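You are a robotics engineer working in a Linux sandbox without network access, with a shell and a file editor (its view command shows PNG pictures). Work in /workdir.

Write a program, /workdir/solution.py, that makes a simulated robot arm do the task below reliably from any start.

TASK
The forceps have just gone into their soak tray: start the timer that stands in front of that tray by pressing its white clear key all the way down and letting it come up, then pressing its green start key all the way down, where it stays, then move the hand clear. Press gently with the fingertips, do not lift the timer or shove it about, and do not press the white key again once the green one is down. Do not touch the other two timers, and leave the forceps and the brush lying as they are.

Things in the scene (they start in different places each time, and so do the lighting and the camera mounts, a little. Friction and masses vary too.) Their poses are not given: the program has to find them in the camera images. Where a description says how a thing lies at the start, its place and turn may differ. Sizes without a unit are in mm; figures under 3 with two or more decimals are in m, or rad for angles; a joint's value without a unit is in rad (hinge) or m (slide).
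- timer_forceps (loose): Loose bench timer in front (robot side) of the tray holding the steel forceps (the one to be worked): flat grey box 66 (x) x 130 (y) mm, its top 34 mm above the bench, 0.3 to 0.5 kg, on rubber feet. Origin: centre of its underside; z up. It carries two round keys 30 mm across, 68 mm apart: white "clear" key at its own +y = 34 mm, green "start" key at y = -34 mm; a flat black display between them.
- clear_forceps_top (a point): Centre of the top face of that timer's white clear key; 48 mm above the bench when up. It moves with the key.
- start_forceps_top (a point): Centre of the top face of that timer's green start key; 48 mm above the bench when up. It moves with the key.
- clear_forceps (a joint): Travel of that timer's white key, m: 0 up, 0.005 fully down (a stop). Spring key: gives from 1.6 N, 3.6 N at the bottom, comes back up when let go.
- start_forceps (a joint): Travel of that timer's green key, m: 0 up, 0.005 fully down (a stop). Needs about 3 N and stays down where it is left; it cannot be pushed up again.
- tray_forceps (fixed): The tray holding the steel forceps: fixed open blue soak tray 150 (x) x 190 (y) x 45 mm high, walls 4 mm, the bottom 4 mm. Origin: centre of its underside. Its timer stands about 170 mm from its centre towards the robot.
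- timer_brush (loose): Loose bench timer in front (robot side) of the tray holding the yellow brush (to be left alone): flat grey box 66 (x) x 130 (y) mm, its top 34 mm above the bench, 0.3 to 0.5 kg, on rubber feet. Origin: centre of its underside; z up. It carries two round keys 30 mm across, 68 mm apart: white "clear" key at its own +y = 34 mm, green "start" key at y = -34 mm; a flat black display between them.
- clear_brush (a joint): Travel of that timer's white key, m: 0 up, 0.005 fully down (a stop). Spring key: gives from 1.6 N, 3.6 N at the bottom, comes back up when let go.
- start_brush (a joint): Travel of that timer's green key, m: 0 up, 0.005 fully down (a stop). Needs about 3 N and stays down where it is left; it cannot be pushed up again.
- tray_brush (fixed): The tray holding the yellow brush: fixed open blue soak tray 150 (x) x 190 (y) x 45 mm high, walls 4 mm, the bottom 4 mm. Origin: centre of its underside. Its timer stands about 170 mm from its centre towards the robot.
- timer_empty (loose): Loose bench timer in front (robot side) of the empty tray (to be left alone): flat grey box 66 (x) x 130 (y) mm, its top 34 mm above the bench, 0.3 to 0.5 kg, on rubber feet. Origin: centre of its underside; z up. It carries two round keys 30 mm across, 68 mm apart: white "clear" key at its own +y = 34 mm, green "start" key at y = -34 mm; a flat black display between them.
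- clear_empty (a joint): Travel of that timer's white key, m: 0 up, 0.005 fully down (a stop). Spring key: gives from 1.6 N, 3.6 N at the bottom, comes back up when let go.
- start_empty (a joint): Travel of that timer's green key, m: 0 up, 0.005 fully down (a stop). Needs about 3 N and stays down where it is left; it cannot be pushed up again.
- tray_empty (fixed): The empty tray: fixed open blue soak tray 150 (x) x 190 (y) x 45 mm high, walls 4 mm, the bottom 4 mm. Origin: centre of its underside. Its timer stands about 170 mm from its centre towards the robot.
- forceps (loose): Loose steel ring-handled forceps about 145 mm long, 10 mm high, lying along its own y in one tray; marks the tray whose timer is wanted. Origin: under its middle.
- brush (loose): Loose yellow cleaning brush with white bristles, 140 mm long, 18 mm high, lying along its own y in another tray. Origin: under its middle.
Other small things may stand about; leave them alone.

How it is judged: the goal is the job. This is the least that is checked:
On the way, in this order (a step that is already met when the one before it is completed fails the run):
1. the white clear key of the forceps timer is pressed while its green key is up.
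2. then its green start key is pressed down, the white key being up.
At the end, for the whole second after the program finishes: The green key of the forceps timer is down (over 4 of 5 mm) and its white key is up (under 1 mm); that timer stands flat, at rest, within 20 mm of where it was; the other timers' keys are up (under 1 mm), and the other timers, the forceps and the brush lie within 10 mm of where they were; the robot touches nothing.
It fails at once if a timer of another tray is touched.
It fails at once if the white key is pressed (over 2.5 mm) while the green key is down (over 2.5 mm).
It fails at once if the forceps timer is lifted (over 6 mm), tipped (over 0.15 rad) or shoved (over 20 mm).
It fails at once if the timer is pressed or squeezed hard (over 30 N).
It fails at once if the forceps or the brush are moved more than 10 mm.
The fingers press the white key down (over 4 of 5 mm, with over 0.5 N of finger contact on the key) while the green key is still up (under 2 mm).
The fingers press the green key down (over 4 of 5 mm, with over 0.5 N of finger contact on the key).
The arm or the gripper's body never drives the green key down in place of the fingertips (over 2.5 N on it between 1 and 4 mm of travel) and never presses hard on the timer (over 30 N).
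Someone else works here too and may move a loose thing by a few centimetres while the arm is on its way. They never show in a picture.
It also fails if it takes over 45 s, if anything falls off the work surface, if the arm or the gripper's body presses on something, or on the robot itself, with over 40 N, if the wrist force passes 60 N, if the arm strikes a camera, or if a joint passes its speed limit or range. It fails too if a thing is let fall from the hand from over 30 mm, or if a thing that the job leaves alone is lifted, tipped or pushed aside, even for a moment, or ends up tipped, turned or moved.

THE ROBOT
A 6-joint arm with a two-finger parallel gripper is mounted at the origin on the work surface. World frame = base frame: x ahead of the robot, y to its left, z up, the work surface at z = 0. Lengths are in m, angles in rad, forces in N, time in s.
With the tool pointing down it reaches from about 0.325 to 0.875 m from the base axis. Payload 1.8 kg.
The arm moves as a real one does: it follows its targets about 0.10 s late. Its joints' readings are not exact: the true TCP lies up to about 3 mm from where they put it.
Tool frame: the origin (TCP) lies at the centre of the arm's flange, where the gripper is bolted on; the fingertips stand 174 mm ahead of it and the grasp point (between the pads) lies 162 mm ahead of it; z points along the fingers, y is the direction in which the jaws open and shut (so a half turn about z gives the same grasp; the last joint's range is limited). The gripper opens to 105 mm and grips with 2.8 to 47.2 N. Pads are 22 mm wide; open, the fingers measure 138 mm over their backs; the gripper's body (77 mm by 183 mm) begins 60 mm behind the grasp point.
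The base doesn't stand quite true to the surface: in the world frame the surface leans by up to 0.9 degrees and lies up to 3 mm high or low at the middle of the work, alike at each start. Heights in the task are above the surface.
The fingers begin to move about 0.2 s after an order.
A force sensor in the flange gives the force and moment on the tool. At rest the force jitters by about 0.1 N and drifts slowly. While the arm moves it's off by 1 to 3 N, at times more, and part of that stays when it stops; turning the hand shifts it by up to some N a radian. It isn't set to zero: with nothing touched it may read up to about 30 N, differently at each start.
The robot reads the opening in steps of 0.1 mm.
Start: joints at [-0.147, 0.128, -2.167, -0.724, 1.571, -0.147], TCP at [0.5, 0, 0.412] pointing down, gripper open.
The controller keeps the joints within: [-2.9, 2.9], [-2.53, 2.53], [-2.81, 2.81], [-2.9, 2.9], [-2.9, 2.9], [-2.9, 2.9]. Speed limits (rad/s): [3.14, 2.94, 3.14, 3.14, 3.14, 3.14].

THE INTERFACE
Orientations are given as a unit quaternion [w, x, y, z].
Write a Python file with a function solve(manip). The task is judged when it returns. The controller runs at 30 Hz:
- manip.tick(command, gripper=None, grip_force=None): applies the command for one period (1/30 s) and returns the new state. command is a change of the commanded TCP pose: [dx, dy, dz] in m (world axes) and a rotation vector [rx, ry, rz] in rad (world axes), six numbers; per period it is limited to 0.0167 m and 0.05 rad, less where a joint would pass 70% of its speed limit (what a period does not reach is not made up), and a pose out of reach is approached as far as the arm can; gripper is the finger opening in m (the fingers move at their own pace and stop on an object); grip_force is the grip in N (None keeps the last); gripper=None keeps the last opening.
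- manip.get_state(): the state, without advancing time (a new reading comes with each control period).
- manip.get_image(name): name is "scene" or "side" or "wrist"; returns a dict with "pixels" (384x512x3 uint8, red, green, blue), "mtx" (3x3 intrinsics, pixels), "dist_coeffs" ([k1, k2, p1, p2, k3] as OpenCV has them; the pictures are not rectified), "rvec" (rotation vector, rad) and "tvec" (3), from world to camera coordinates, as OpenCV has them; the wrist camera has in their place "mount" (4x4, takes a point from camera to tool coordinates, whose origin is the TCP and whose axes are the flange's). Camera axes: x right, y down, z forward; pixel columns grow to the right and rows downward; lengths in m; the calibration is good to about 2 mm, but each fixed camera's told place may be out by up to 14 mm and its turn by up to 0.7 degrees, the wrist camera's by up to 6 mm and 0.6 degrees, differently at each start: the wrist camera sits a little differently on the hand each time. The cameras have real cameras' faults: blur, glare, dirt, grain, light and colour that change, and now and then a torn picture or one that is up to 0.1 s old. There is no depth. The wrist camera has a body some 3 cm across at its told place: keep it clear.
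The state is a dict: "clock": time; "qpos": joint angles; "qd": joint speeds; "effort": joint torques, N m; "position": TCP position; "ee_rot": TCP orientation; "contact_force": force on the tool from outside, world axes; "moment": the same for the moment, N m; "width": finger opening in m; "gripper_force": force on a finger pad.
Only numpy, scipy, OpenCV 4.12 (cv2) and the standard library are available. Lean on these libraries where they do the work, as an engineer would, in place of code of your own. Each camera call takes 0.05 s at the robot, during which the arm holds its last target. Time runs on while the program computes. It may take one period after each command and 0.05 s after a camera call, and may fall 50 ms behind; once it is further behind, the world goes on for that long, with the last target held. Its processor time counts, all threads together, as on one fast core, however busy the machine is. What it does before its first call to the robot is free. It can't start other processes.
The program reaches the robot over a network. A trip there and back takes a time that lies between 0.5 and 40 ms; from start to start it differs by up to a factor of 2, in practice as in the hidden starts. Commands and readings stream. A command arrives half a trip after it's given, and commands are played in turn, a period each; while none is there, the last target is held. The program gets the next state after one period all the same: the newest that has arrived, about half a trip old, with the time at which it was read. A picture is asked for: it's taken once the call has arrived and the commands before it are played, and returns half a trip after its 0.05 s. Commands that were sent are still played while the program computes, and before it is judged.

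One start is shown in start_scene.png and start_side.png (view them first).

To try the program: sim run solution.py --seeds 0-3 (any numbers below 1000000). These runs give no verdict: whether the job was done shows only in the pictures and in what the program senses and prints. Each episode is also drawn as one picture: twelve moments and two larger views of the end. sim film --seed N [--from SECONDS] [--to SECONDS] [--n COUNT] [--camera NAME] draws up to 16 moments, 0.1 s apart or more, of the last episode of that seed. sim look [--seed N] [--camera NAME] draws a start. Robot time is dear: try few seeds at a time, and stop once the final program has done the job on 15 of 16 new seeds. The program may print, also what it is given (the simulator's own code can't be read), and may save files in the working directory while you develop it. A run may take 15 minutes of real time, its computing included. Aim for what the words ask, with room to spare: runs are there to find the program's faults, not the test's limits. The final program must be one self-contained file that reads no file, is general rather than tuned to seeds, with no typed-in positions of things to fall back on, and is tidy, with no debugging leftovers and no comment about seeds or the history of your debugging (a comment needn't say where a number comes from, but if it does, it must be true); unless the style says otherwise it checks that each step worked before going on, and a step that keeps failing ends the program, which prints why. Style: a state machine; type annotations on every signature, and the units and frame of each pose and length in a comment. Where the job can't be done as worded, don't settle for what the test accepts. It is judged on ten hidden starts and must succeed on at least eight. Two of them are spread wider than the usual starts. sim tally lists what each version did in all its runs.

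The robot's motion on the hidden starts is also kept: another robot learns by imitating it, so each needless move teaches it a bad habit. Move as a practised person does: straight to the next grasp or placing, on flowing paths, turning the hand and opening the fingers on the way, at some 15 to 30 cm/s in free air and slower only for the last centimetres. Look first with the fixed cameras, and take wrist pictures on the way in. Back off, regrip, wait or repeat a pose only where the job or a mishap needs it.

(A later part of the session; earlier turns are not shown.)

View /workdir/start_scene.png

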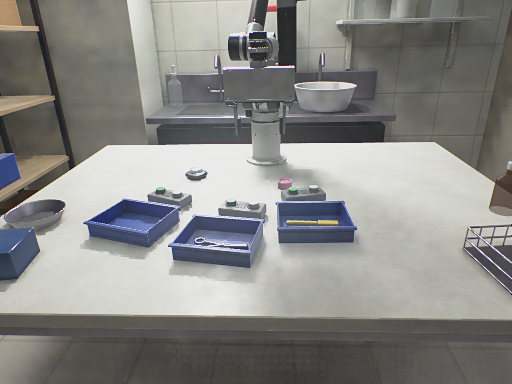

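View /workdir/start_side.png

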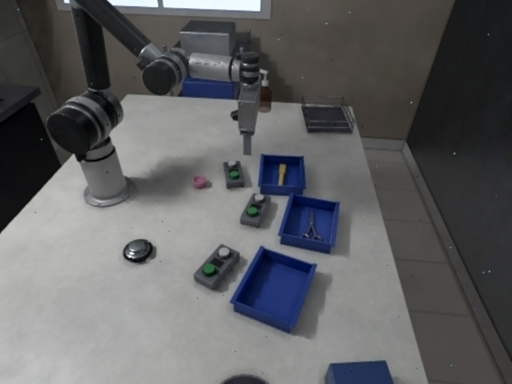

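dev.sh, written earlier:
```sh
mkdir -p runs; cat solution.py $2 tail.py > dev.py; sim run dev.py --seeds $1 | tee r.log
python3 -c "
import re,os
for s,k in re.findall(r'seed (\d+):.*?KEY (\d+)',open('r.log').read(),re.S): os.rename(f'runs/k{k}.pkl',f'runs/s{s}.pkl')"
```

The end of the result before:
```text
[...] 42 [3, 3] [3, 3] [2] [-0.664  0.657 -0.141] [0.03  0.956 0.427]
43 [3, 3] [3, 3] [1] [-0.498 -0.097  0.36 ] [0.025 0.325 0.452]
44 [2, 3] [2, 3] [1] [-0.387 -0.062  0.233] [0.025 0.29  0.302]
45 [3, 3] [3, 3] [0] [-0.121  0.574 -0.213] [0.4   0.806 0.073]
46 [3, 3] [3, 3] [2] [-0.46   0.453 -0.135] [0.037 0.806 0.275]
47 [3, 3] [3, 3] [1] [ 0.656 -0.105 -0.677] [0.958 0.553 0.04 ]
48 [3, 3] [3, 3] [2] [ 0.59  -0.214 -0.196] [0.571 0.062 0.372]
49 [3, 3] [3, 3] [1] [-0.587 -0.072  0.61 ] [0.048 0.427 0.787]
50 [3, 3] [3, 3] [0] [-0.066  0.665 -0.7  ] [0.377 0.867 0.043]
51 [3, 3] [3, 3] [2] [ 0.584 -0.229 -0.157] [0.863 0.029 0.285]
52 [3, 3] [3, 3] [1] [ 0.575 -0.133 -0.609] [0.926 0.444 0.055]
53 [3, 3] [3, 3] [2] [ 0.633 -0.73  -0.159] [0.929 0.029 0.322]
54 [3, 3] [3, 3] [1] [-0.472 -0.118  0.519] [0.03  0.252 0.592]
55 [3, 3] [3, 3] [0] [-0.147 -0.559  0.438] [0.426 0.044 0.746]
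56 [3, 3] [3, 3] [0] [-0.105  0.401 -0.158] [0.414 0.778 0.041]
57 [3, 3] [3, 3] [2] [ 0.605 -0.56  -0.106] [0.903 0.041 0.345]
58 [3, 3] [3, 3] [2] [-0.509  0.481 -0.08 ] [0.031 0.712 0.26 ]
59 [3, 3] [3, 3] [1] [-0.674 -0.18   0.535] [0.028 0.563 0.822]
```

```bash
cd /workdir; sim run solution.py --seeds 1000-1003 | tee f1.log; cp $(grep -o '/workdir/pics/film.*_1000.png' f1.log) pics/t.png
```

View /workdir/pics/t.png

```text
seed 1000: ran (8.87 s, 0.14 s of it while the program computed)
  peaks (forces smoothed over 0.04 s; joint_speed as a share of its limit): {'wrist_N': 8.98, 'joint_speed': 0.24}
  printed:
    Done: the forceps timer is cleared and started.
seed 1001: ran (8.27 s, 0.1 s of it while the program computed)
  peaks (forces smoothed over 0.04 s; joint_speed as a share of its limit): {'wrist_N': 10.7, 'joint_speed': 0.36}
  printed:
    Done: the forceps timer is cleared and started.
seed 1002: ran (8.94 s, 0.15 s of it while the program computed)
  peaks (forces smoothed over 0.04 s; joint_speed as a share of its limit): {'wrist_N': 9.72, 'joint_speed': 0.24}
  printed:
    Done: the forceps timer is cleared and started.
seed 1003: ran (8.82 s, 0.22 s of it while the program computed)
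  peaks (forces smoothed over 0.04 s; joint_speed as a share of its limit): {'wrist_N': 9.62, 'joint_speed': 0.31}
  printed:
    Done: the forceps timer is cleared and started.
seed 1000 drawn, picture: /workdir/pics/film_28_1000.png
seed 1001 drawn, picture: /workdir/pics/film_28_1001.png
seed 1002 drawn, picture: /workdir/pics/film_28_1002.png
seed 1003 drawn, picture: /workdir/pics/film_28_1003.png
4 run
```

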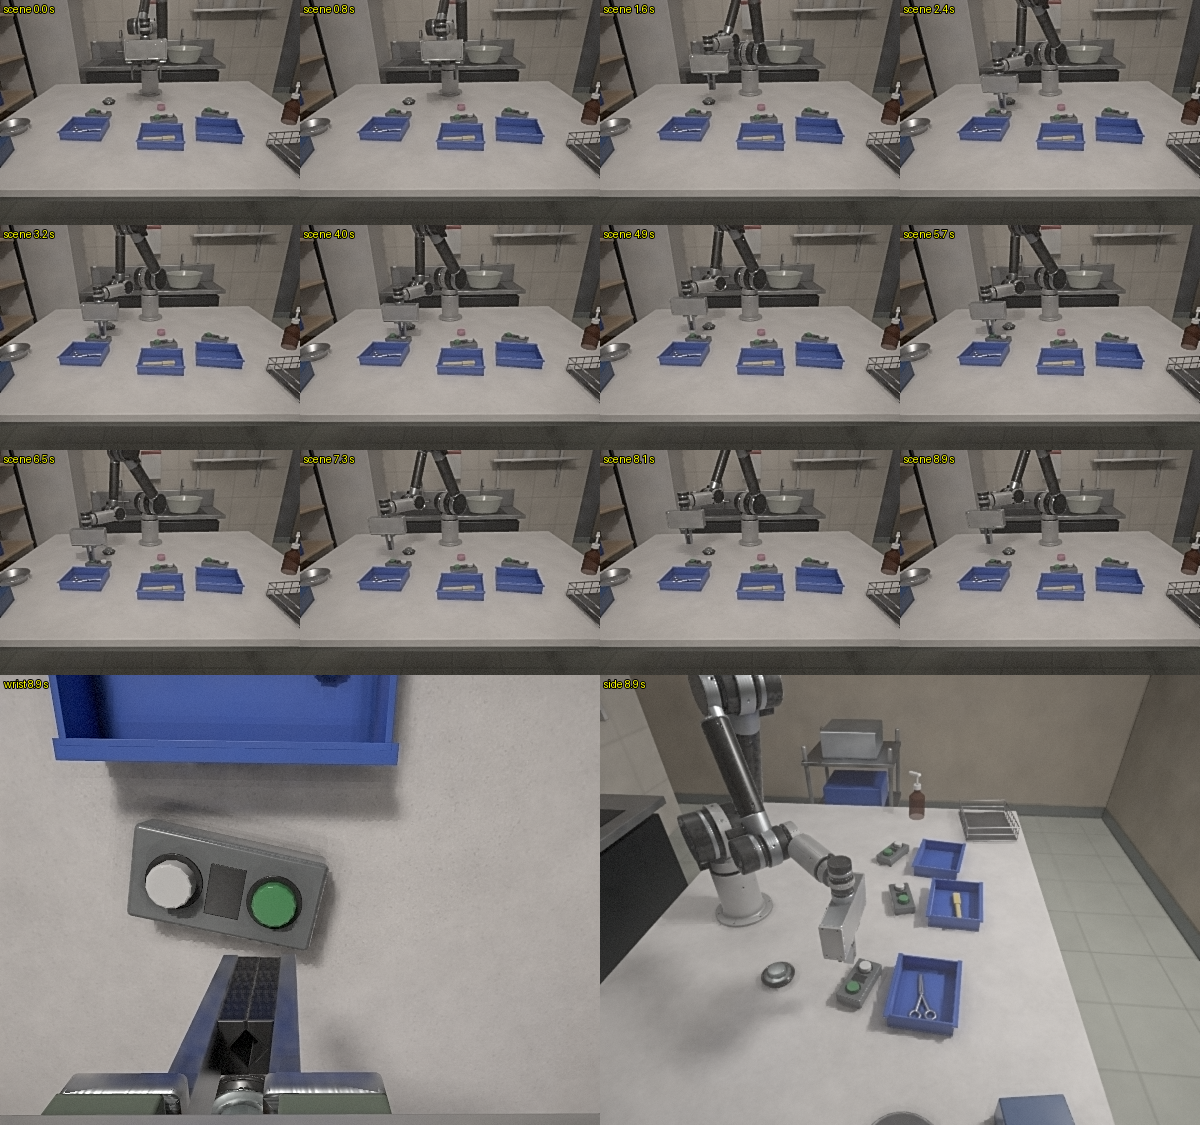

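```bash
cd /workdir; for r in 1004-1007 1008-1011 1012-1015; do sim run solution.py --seeds $r > b.log; cat b.log >> f1.log; grep -v drawn b.log; [ $(grep -c 'Done:' b.log) = 4 ] || break; done; sim tally
python3 -c "
import re,cv2,numpy as np
F=re.findall(r'picture: (\S+)',open('f1.log').read())
im=[cv2.resize(cv2.imread(f)[675:],None,fx=.82,fy=.82,interpolation=cv2.INTER_AREA) for f in F]
for b in (0,8): cv2.imwrite(f'pics/e{b}.png',np.vstack([np.hstack(im[i:i+2]) for i in range(b,b+8,2)]))"
```

View /workdir/pics/e0.png

View /workdir/pics/e8.png

```text
seed 1004: ran (8.57 s, 0.16 s of it while the program computed)
  peaks (forces smoothed over 0.04 s; joint_speed as a share of its limit): {'wrist_N': 9.29, 'joint_speed': 0.25}
  printed:
    Done: the forceps timer is cleared and started.
seed 1005: ran (9.15 s, 0.23 s of it while the program computed)
  peaks (forces smoothed over 0.04 s; joint_speed as a share of its limit): {'wrist_N': 10.21, 'joint_speed': 0.22}
  printed:
    Done: the forceps timer is cleared and started.
seed 1006: ran (9.27 s, 0.17 s of it while the program computed)
  peaks (forces smoothed over 0.04 s; joint_speed as a share of its limit): {'wrist_N': 9.96, 'joint_speed': 0.23}
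  printed:
    Done: the forceps timer is cleared and started.
seed 1007: ran (8.88 s, 0.15 s of it while the program computed)
  peaks (forces smoothed over 0.04 s; joint_speed as a share of its limit): {'wrist_N': 8.89, 'joint_speed': 0.34}
  printed:
    Done: the forceps timer is cleared and started.
4 run
seed 1008: ran (9.22 s, 0.15 s of it while the program computed)
  peaks (forces smoothed over 0.04 s; joint_speed as a share of its limit): {'wrist_N': 8.72, 'joint_speed': 0.3}
  printed:
    Done: the forceps timer is cleared and started.
seed 1009: ran (8.84 s, 0.17 s of it while the program computed)
  peaks (forces smoothed over 0.04 s; joint_speed as a share of its limit): {'wrist_N': 8.67, 'joint_speed': 0.23}
  printed:
    Done: the forceps timer is cleared and started.
seed 1010: ran (9.23 s, 0.17 s of it while the program computed)
  peaks (forces smoothed over 0.04 s; joint_speed as a share of its limit): {'wrist_N': 10.42, 'joint_speed': 0.29}
  printed:
    Done: the forceps timer is cleared and started.
seed 1011: ran (8.92 s, 0.16 s of it while the program computed)
  peaks (forces smoothed over 0.04 s; joint_speed as a share of its limit): {'wrist_N': 13.52, 'joint_speed': 0.24}
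  printed:
    Done: the forceps timer is cleared and started.
4 run
seed 1012: ran (9.34 s, 0.15 s of it while the program computed)
  peaks (forces smoothed over 0.04 s; joint_speed as a share of its limit): {'wrist_N': 10.19, 'joint_speed': 0.27}
  printed:
    Done: the forceps timer is cleared and started.
seed 1013: ran (10.04 s, 0.19 s of it while the program computed)
  peaks (forces smoothed over 0.04 s; joint_speed as a share of its limit): {'wrist_N': 10.64, 'joint_speed': 0.33}
  printed:
    Trying again: the wrist camera does not show the timer's keys.
    Done: the forceps timer is cleared and started.
seed 1014: ran (8.89 s, 0.12 s of it while the program computed)
  peaks (forces smoothed over 0.04 s; joint_speed as a share of its limit): {'wrist_N': 11.01, 'joint_speed': 0.25}
  printed:
    Done: the forceps timer is cleared and started.
seed 1015: ran (9.72 s, 0.13 s of it while the program computed)
  peaks (forces smoothed over 0.04 s; joint_speed as a share of its limit): {'wrist_N': 10.04, 'joint_speed': 0.36}
  printed:
    Trying again: the wrist camera does not show the timer's keys.
    Done: the forceps timer is cleared and started.
4 run
version 1, grab.py: 2 runs, on seeds 0-1; peak wrist force 0 N, highest fall 0 mm, largest shift of a thing to be left alone 0 mm
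version 2, grab.py: 12 runs, on seeds 0-11; peak wrist force 0 N, highest fall 0 mm, largest shift of a thing to be left alone 0 mm
version 3, probe.py: 1 runs, on seeds 0; peak wrist force 1 N, highest fall 0 mm, largest shift of a thing to be left alone 0 mm
version 4, dev.py: 2 runs, on seeds 0-1; peak wrist force 50 N, highest fall 0 mm, largest shift of a thing to be left alone 1 mm
version 5, dev.py: 4 runs, on seeds 1-4; peak wrist force 11 N, highest fall 0 mm, largest shift of a thing to be left alone 0 mm
version 6, dev.py: 1 runs, on seeds 5; peak wrist force 11 N, highest fall 0 mm, largest shift of a thing to be left alone 0 mm
version 7, dev.py: 1 runs, on seeds 6; peak wrist force 10 N, highest fall 0 mm, largest shift of a thing to be left alone 0 mm
version 8, dev.py: 1 runs, on seeds 4; peak wrist force 11 N, highest fall 0 mm, largest shift of a thing to be left alone 0 mm
version 9, solution.py as it stands: 16 runs, on seeds 1000-1015; peak wrist force 14 N, highest fall 0 mm, largest shift of a thing to be left alone 0 mm
```

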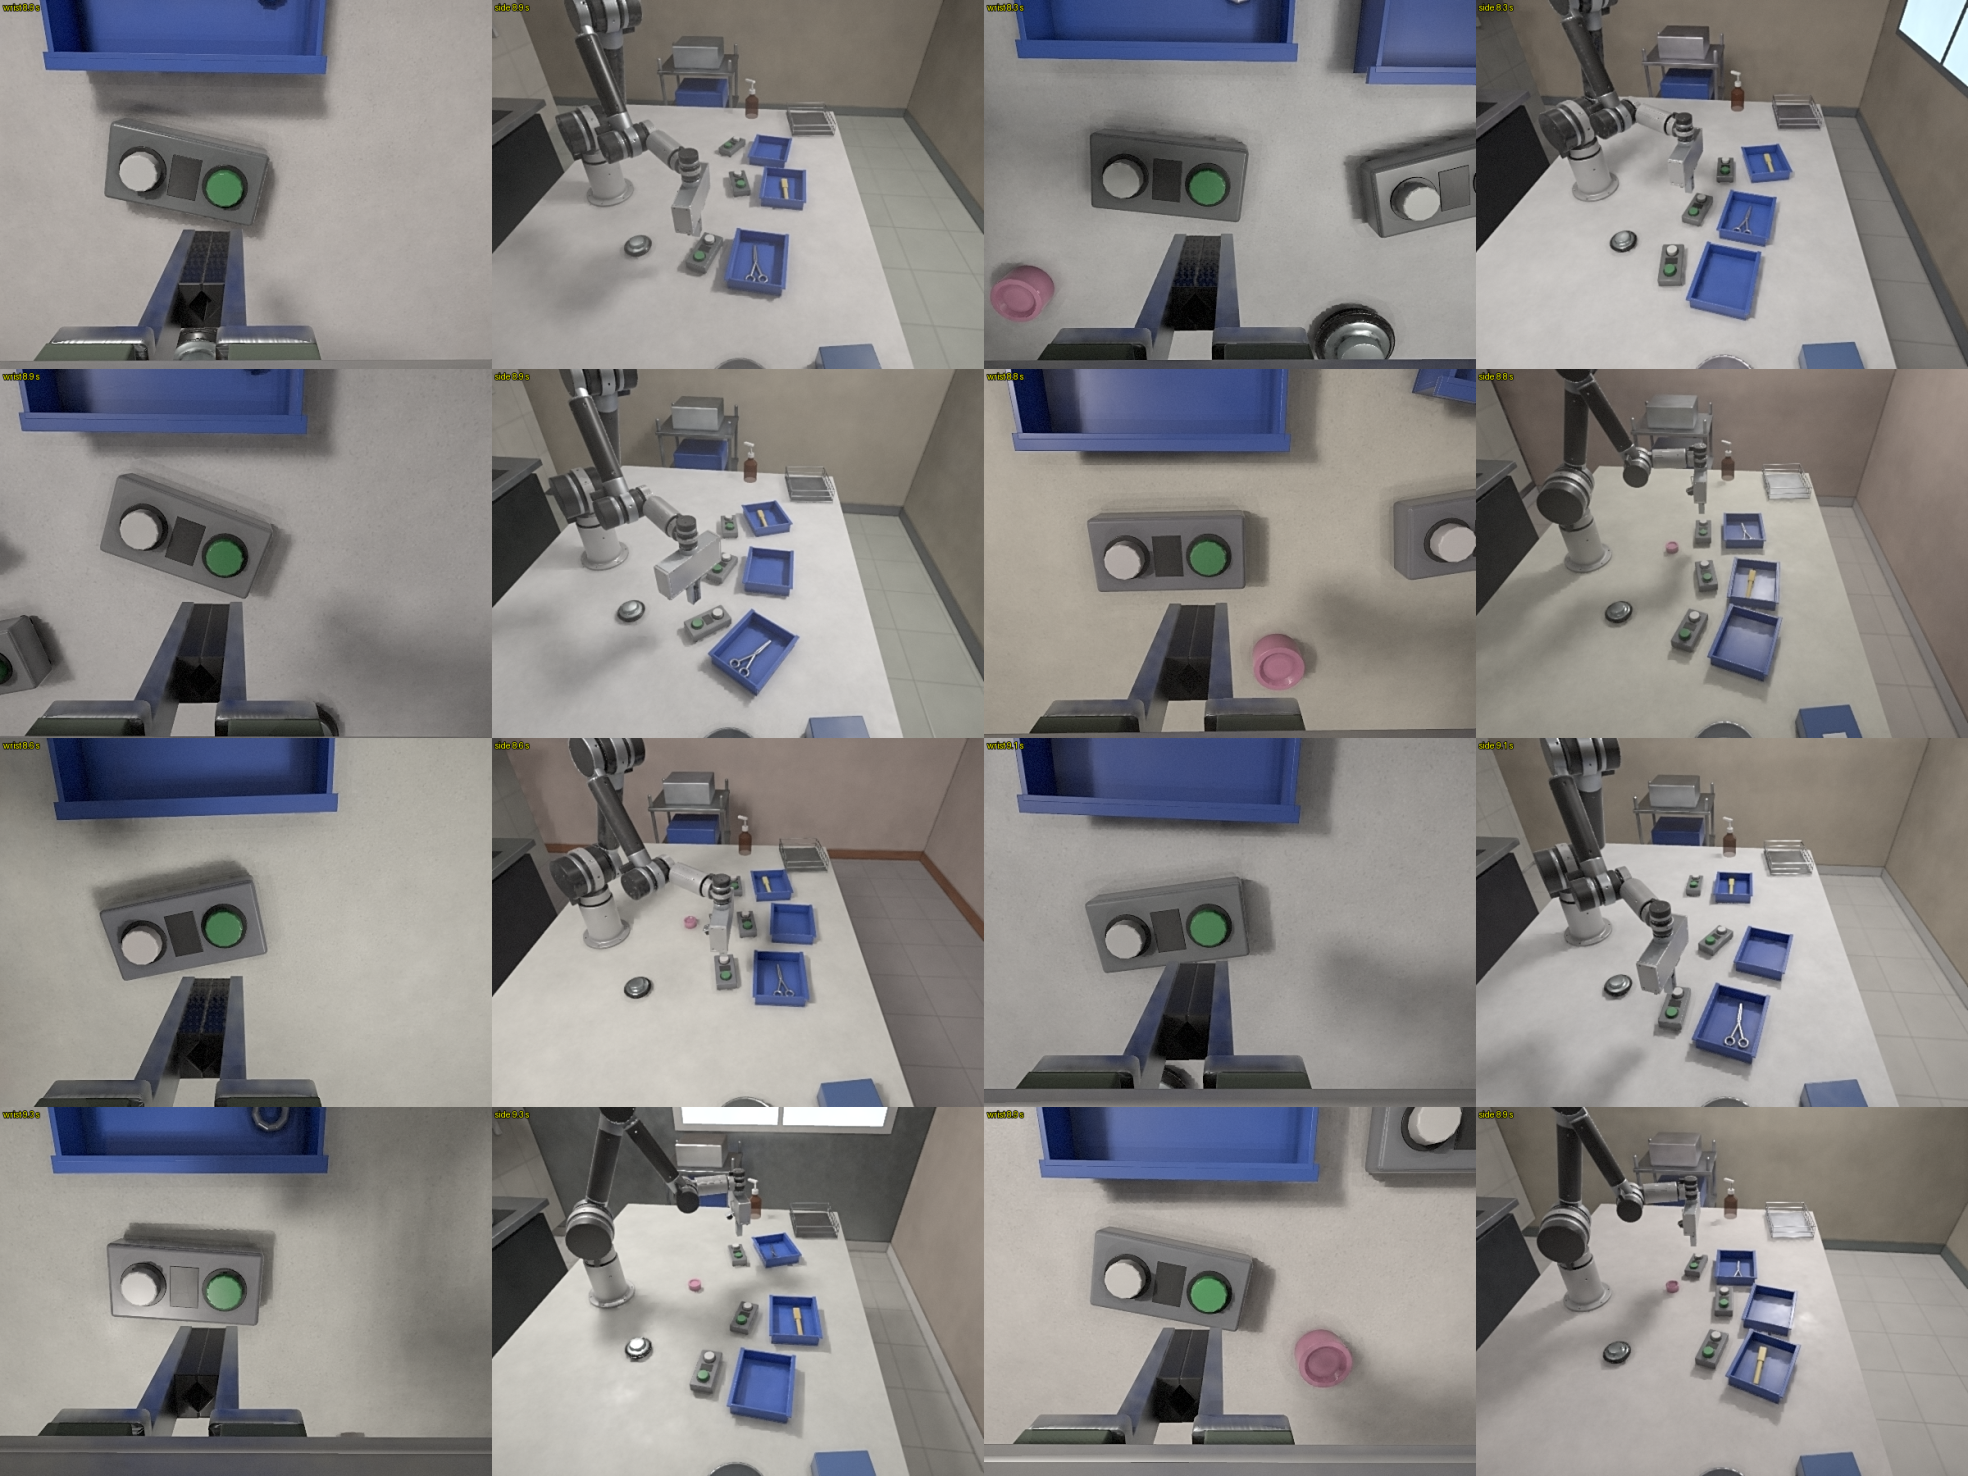

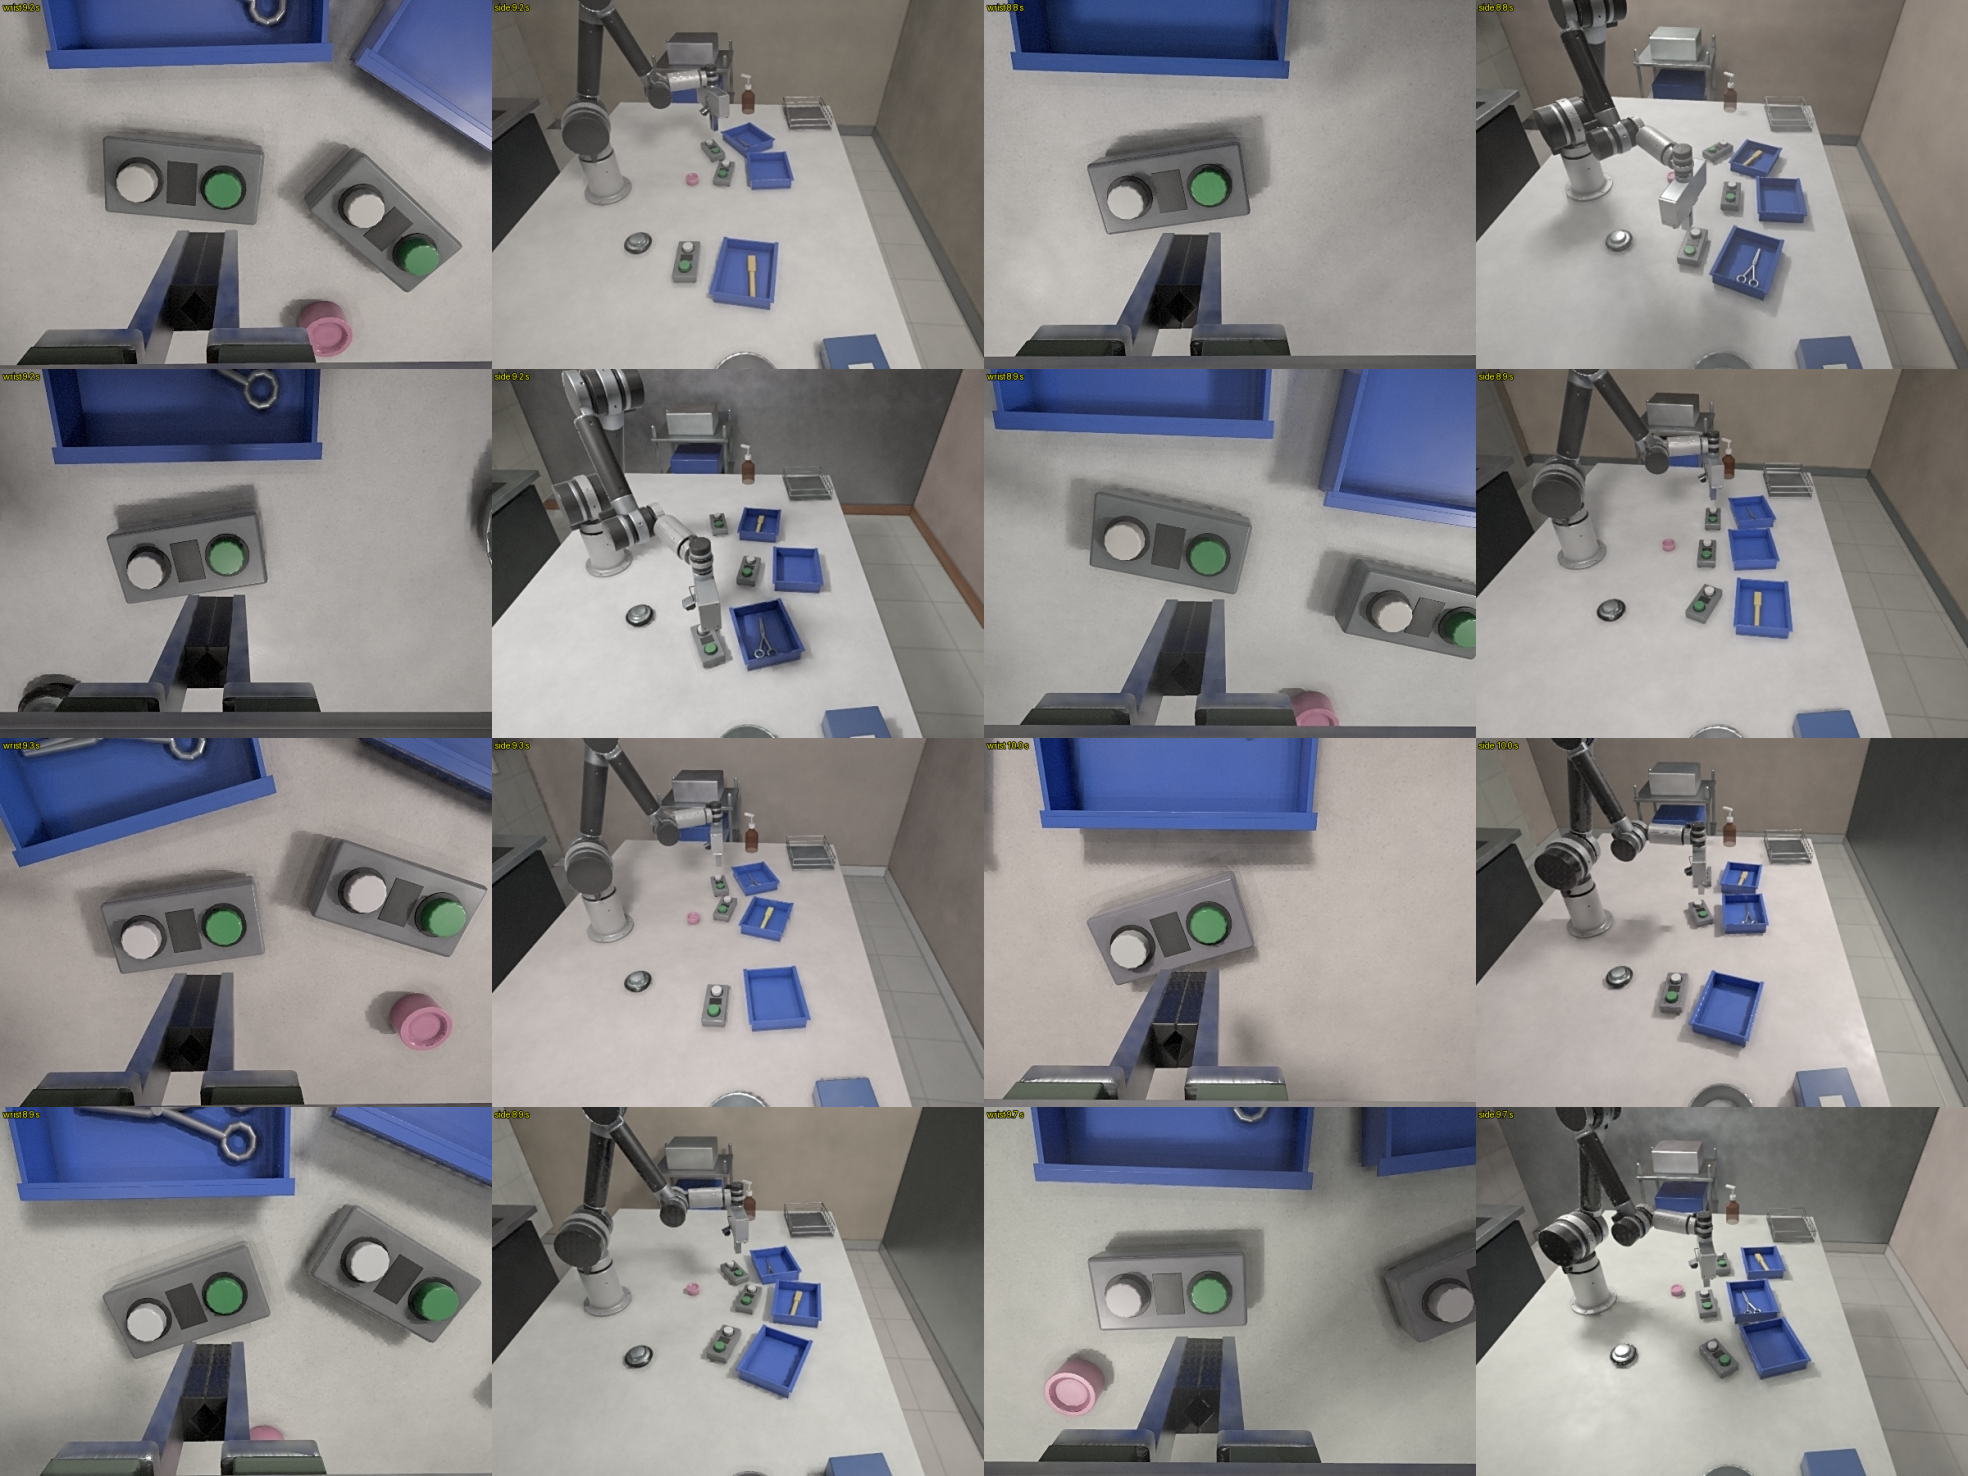

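```bash
cd /workdir; for s in 1013 1015; do cp $(sim film --seed $s --from 0.6 --to 2.1 --n 12 --camera wrist | grep -o '/workdir/\S*png') pics/w$s.png; done
```

View /workdir/pics/w1013.png

View /workdir/pics/w1015.png

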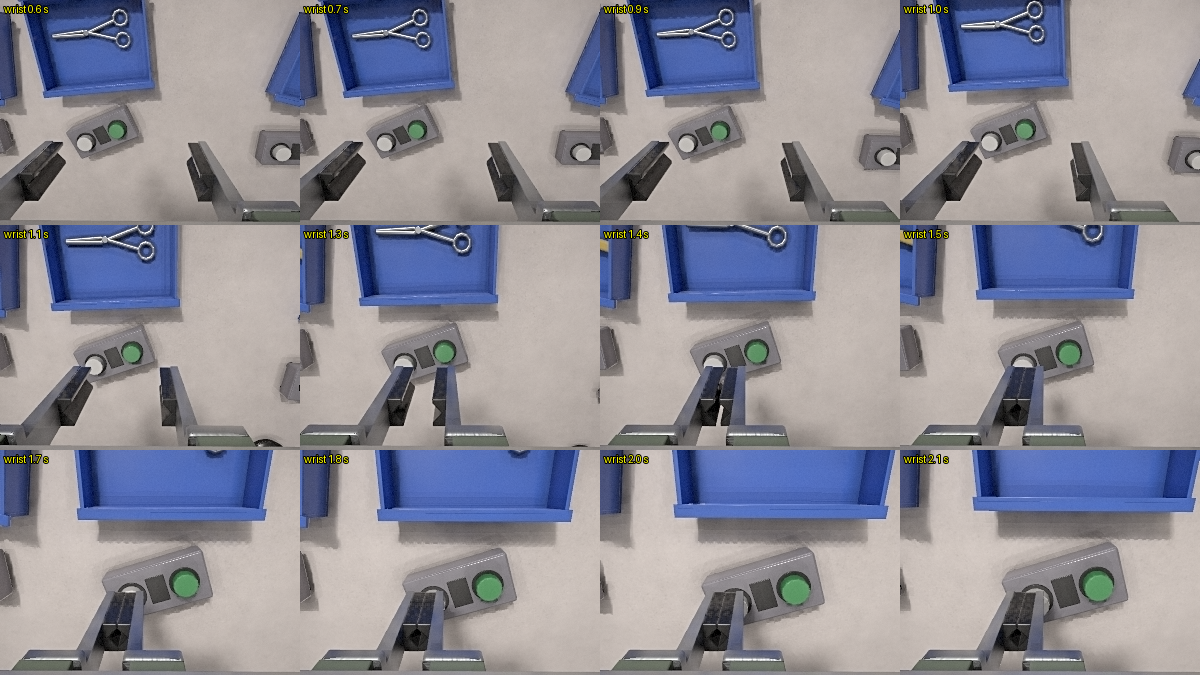

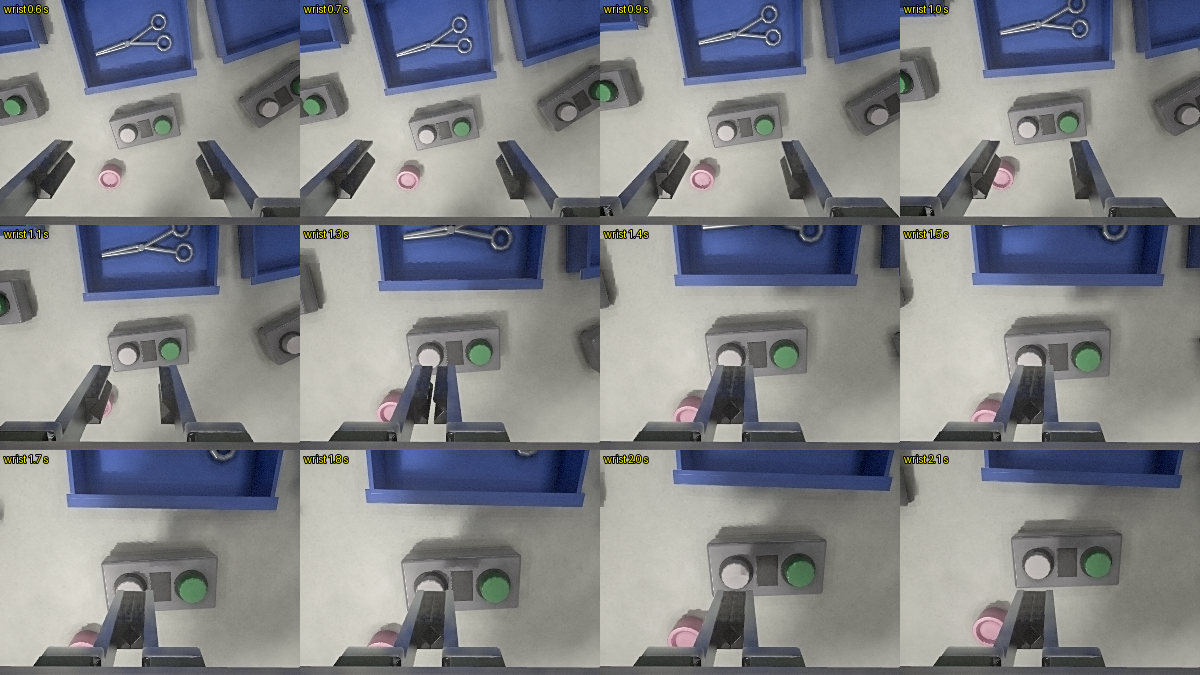

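```bash
cd /workdir; python3 - <<'E'
import ast,re
t=open('solution.py').read();m=ast.parse(t)
print('unannotated',[f.name for f in ast.walk(m) if isinstance(f,ast.FunctionDef) and (f.returns is None or any(a.annotation is None and a.arg!='self' for a in f.args.args))])
print('unused',[n for n in re.findall(r'^([A-Z_]+) =',t,re.M)+re.findall(r'def (\w+)',t) if len(re.findall(r'\b'+n+r'\b',t))<2])
print(re.findall(r'seed|open\(|pickle|debug',t),len(t.splitlines()))
E
mkdir -p dev; mv an.py dev.py dev.sh grab.py i2.py inj.py off.py per.py probe.py probe.pkl st.py tail.py tm.py vw.py w.py *.log data looks runs dev/; sim tally | tail -1
```

```text
unannotated []
unused ['solve']
[] 544
version 9, solution.py as it stands: 16 runs, on seeds 1000-1015; peak wrist force 14 N, highest fall 0 mm, largest shift of a thing to be left alone 0 mm
```

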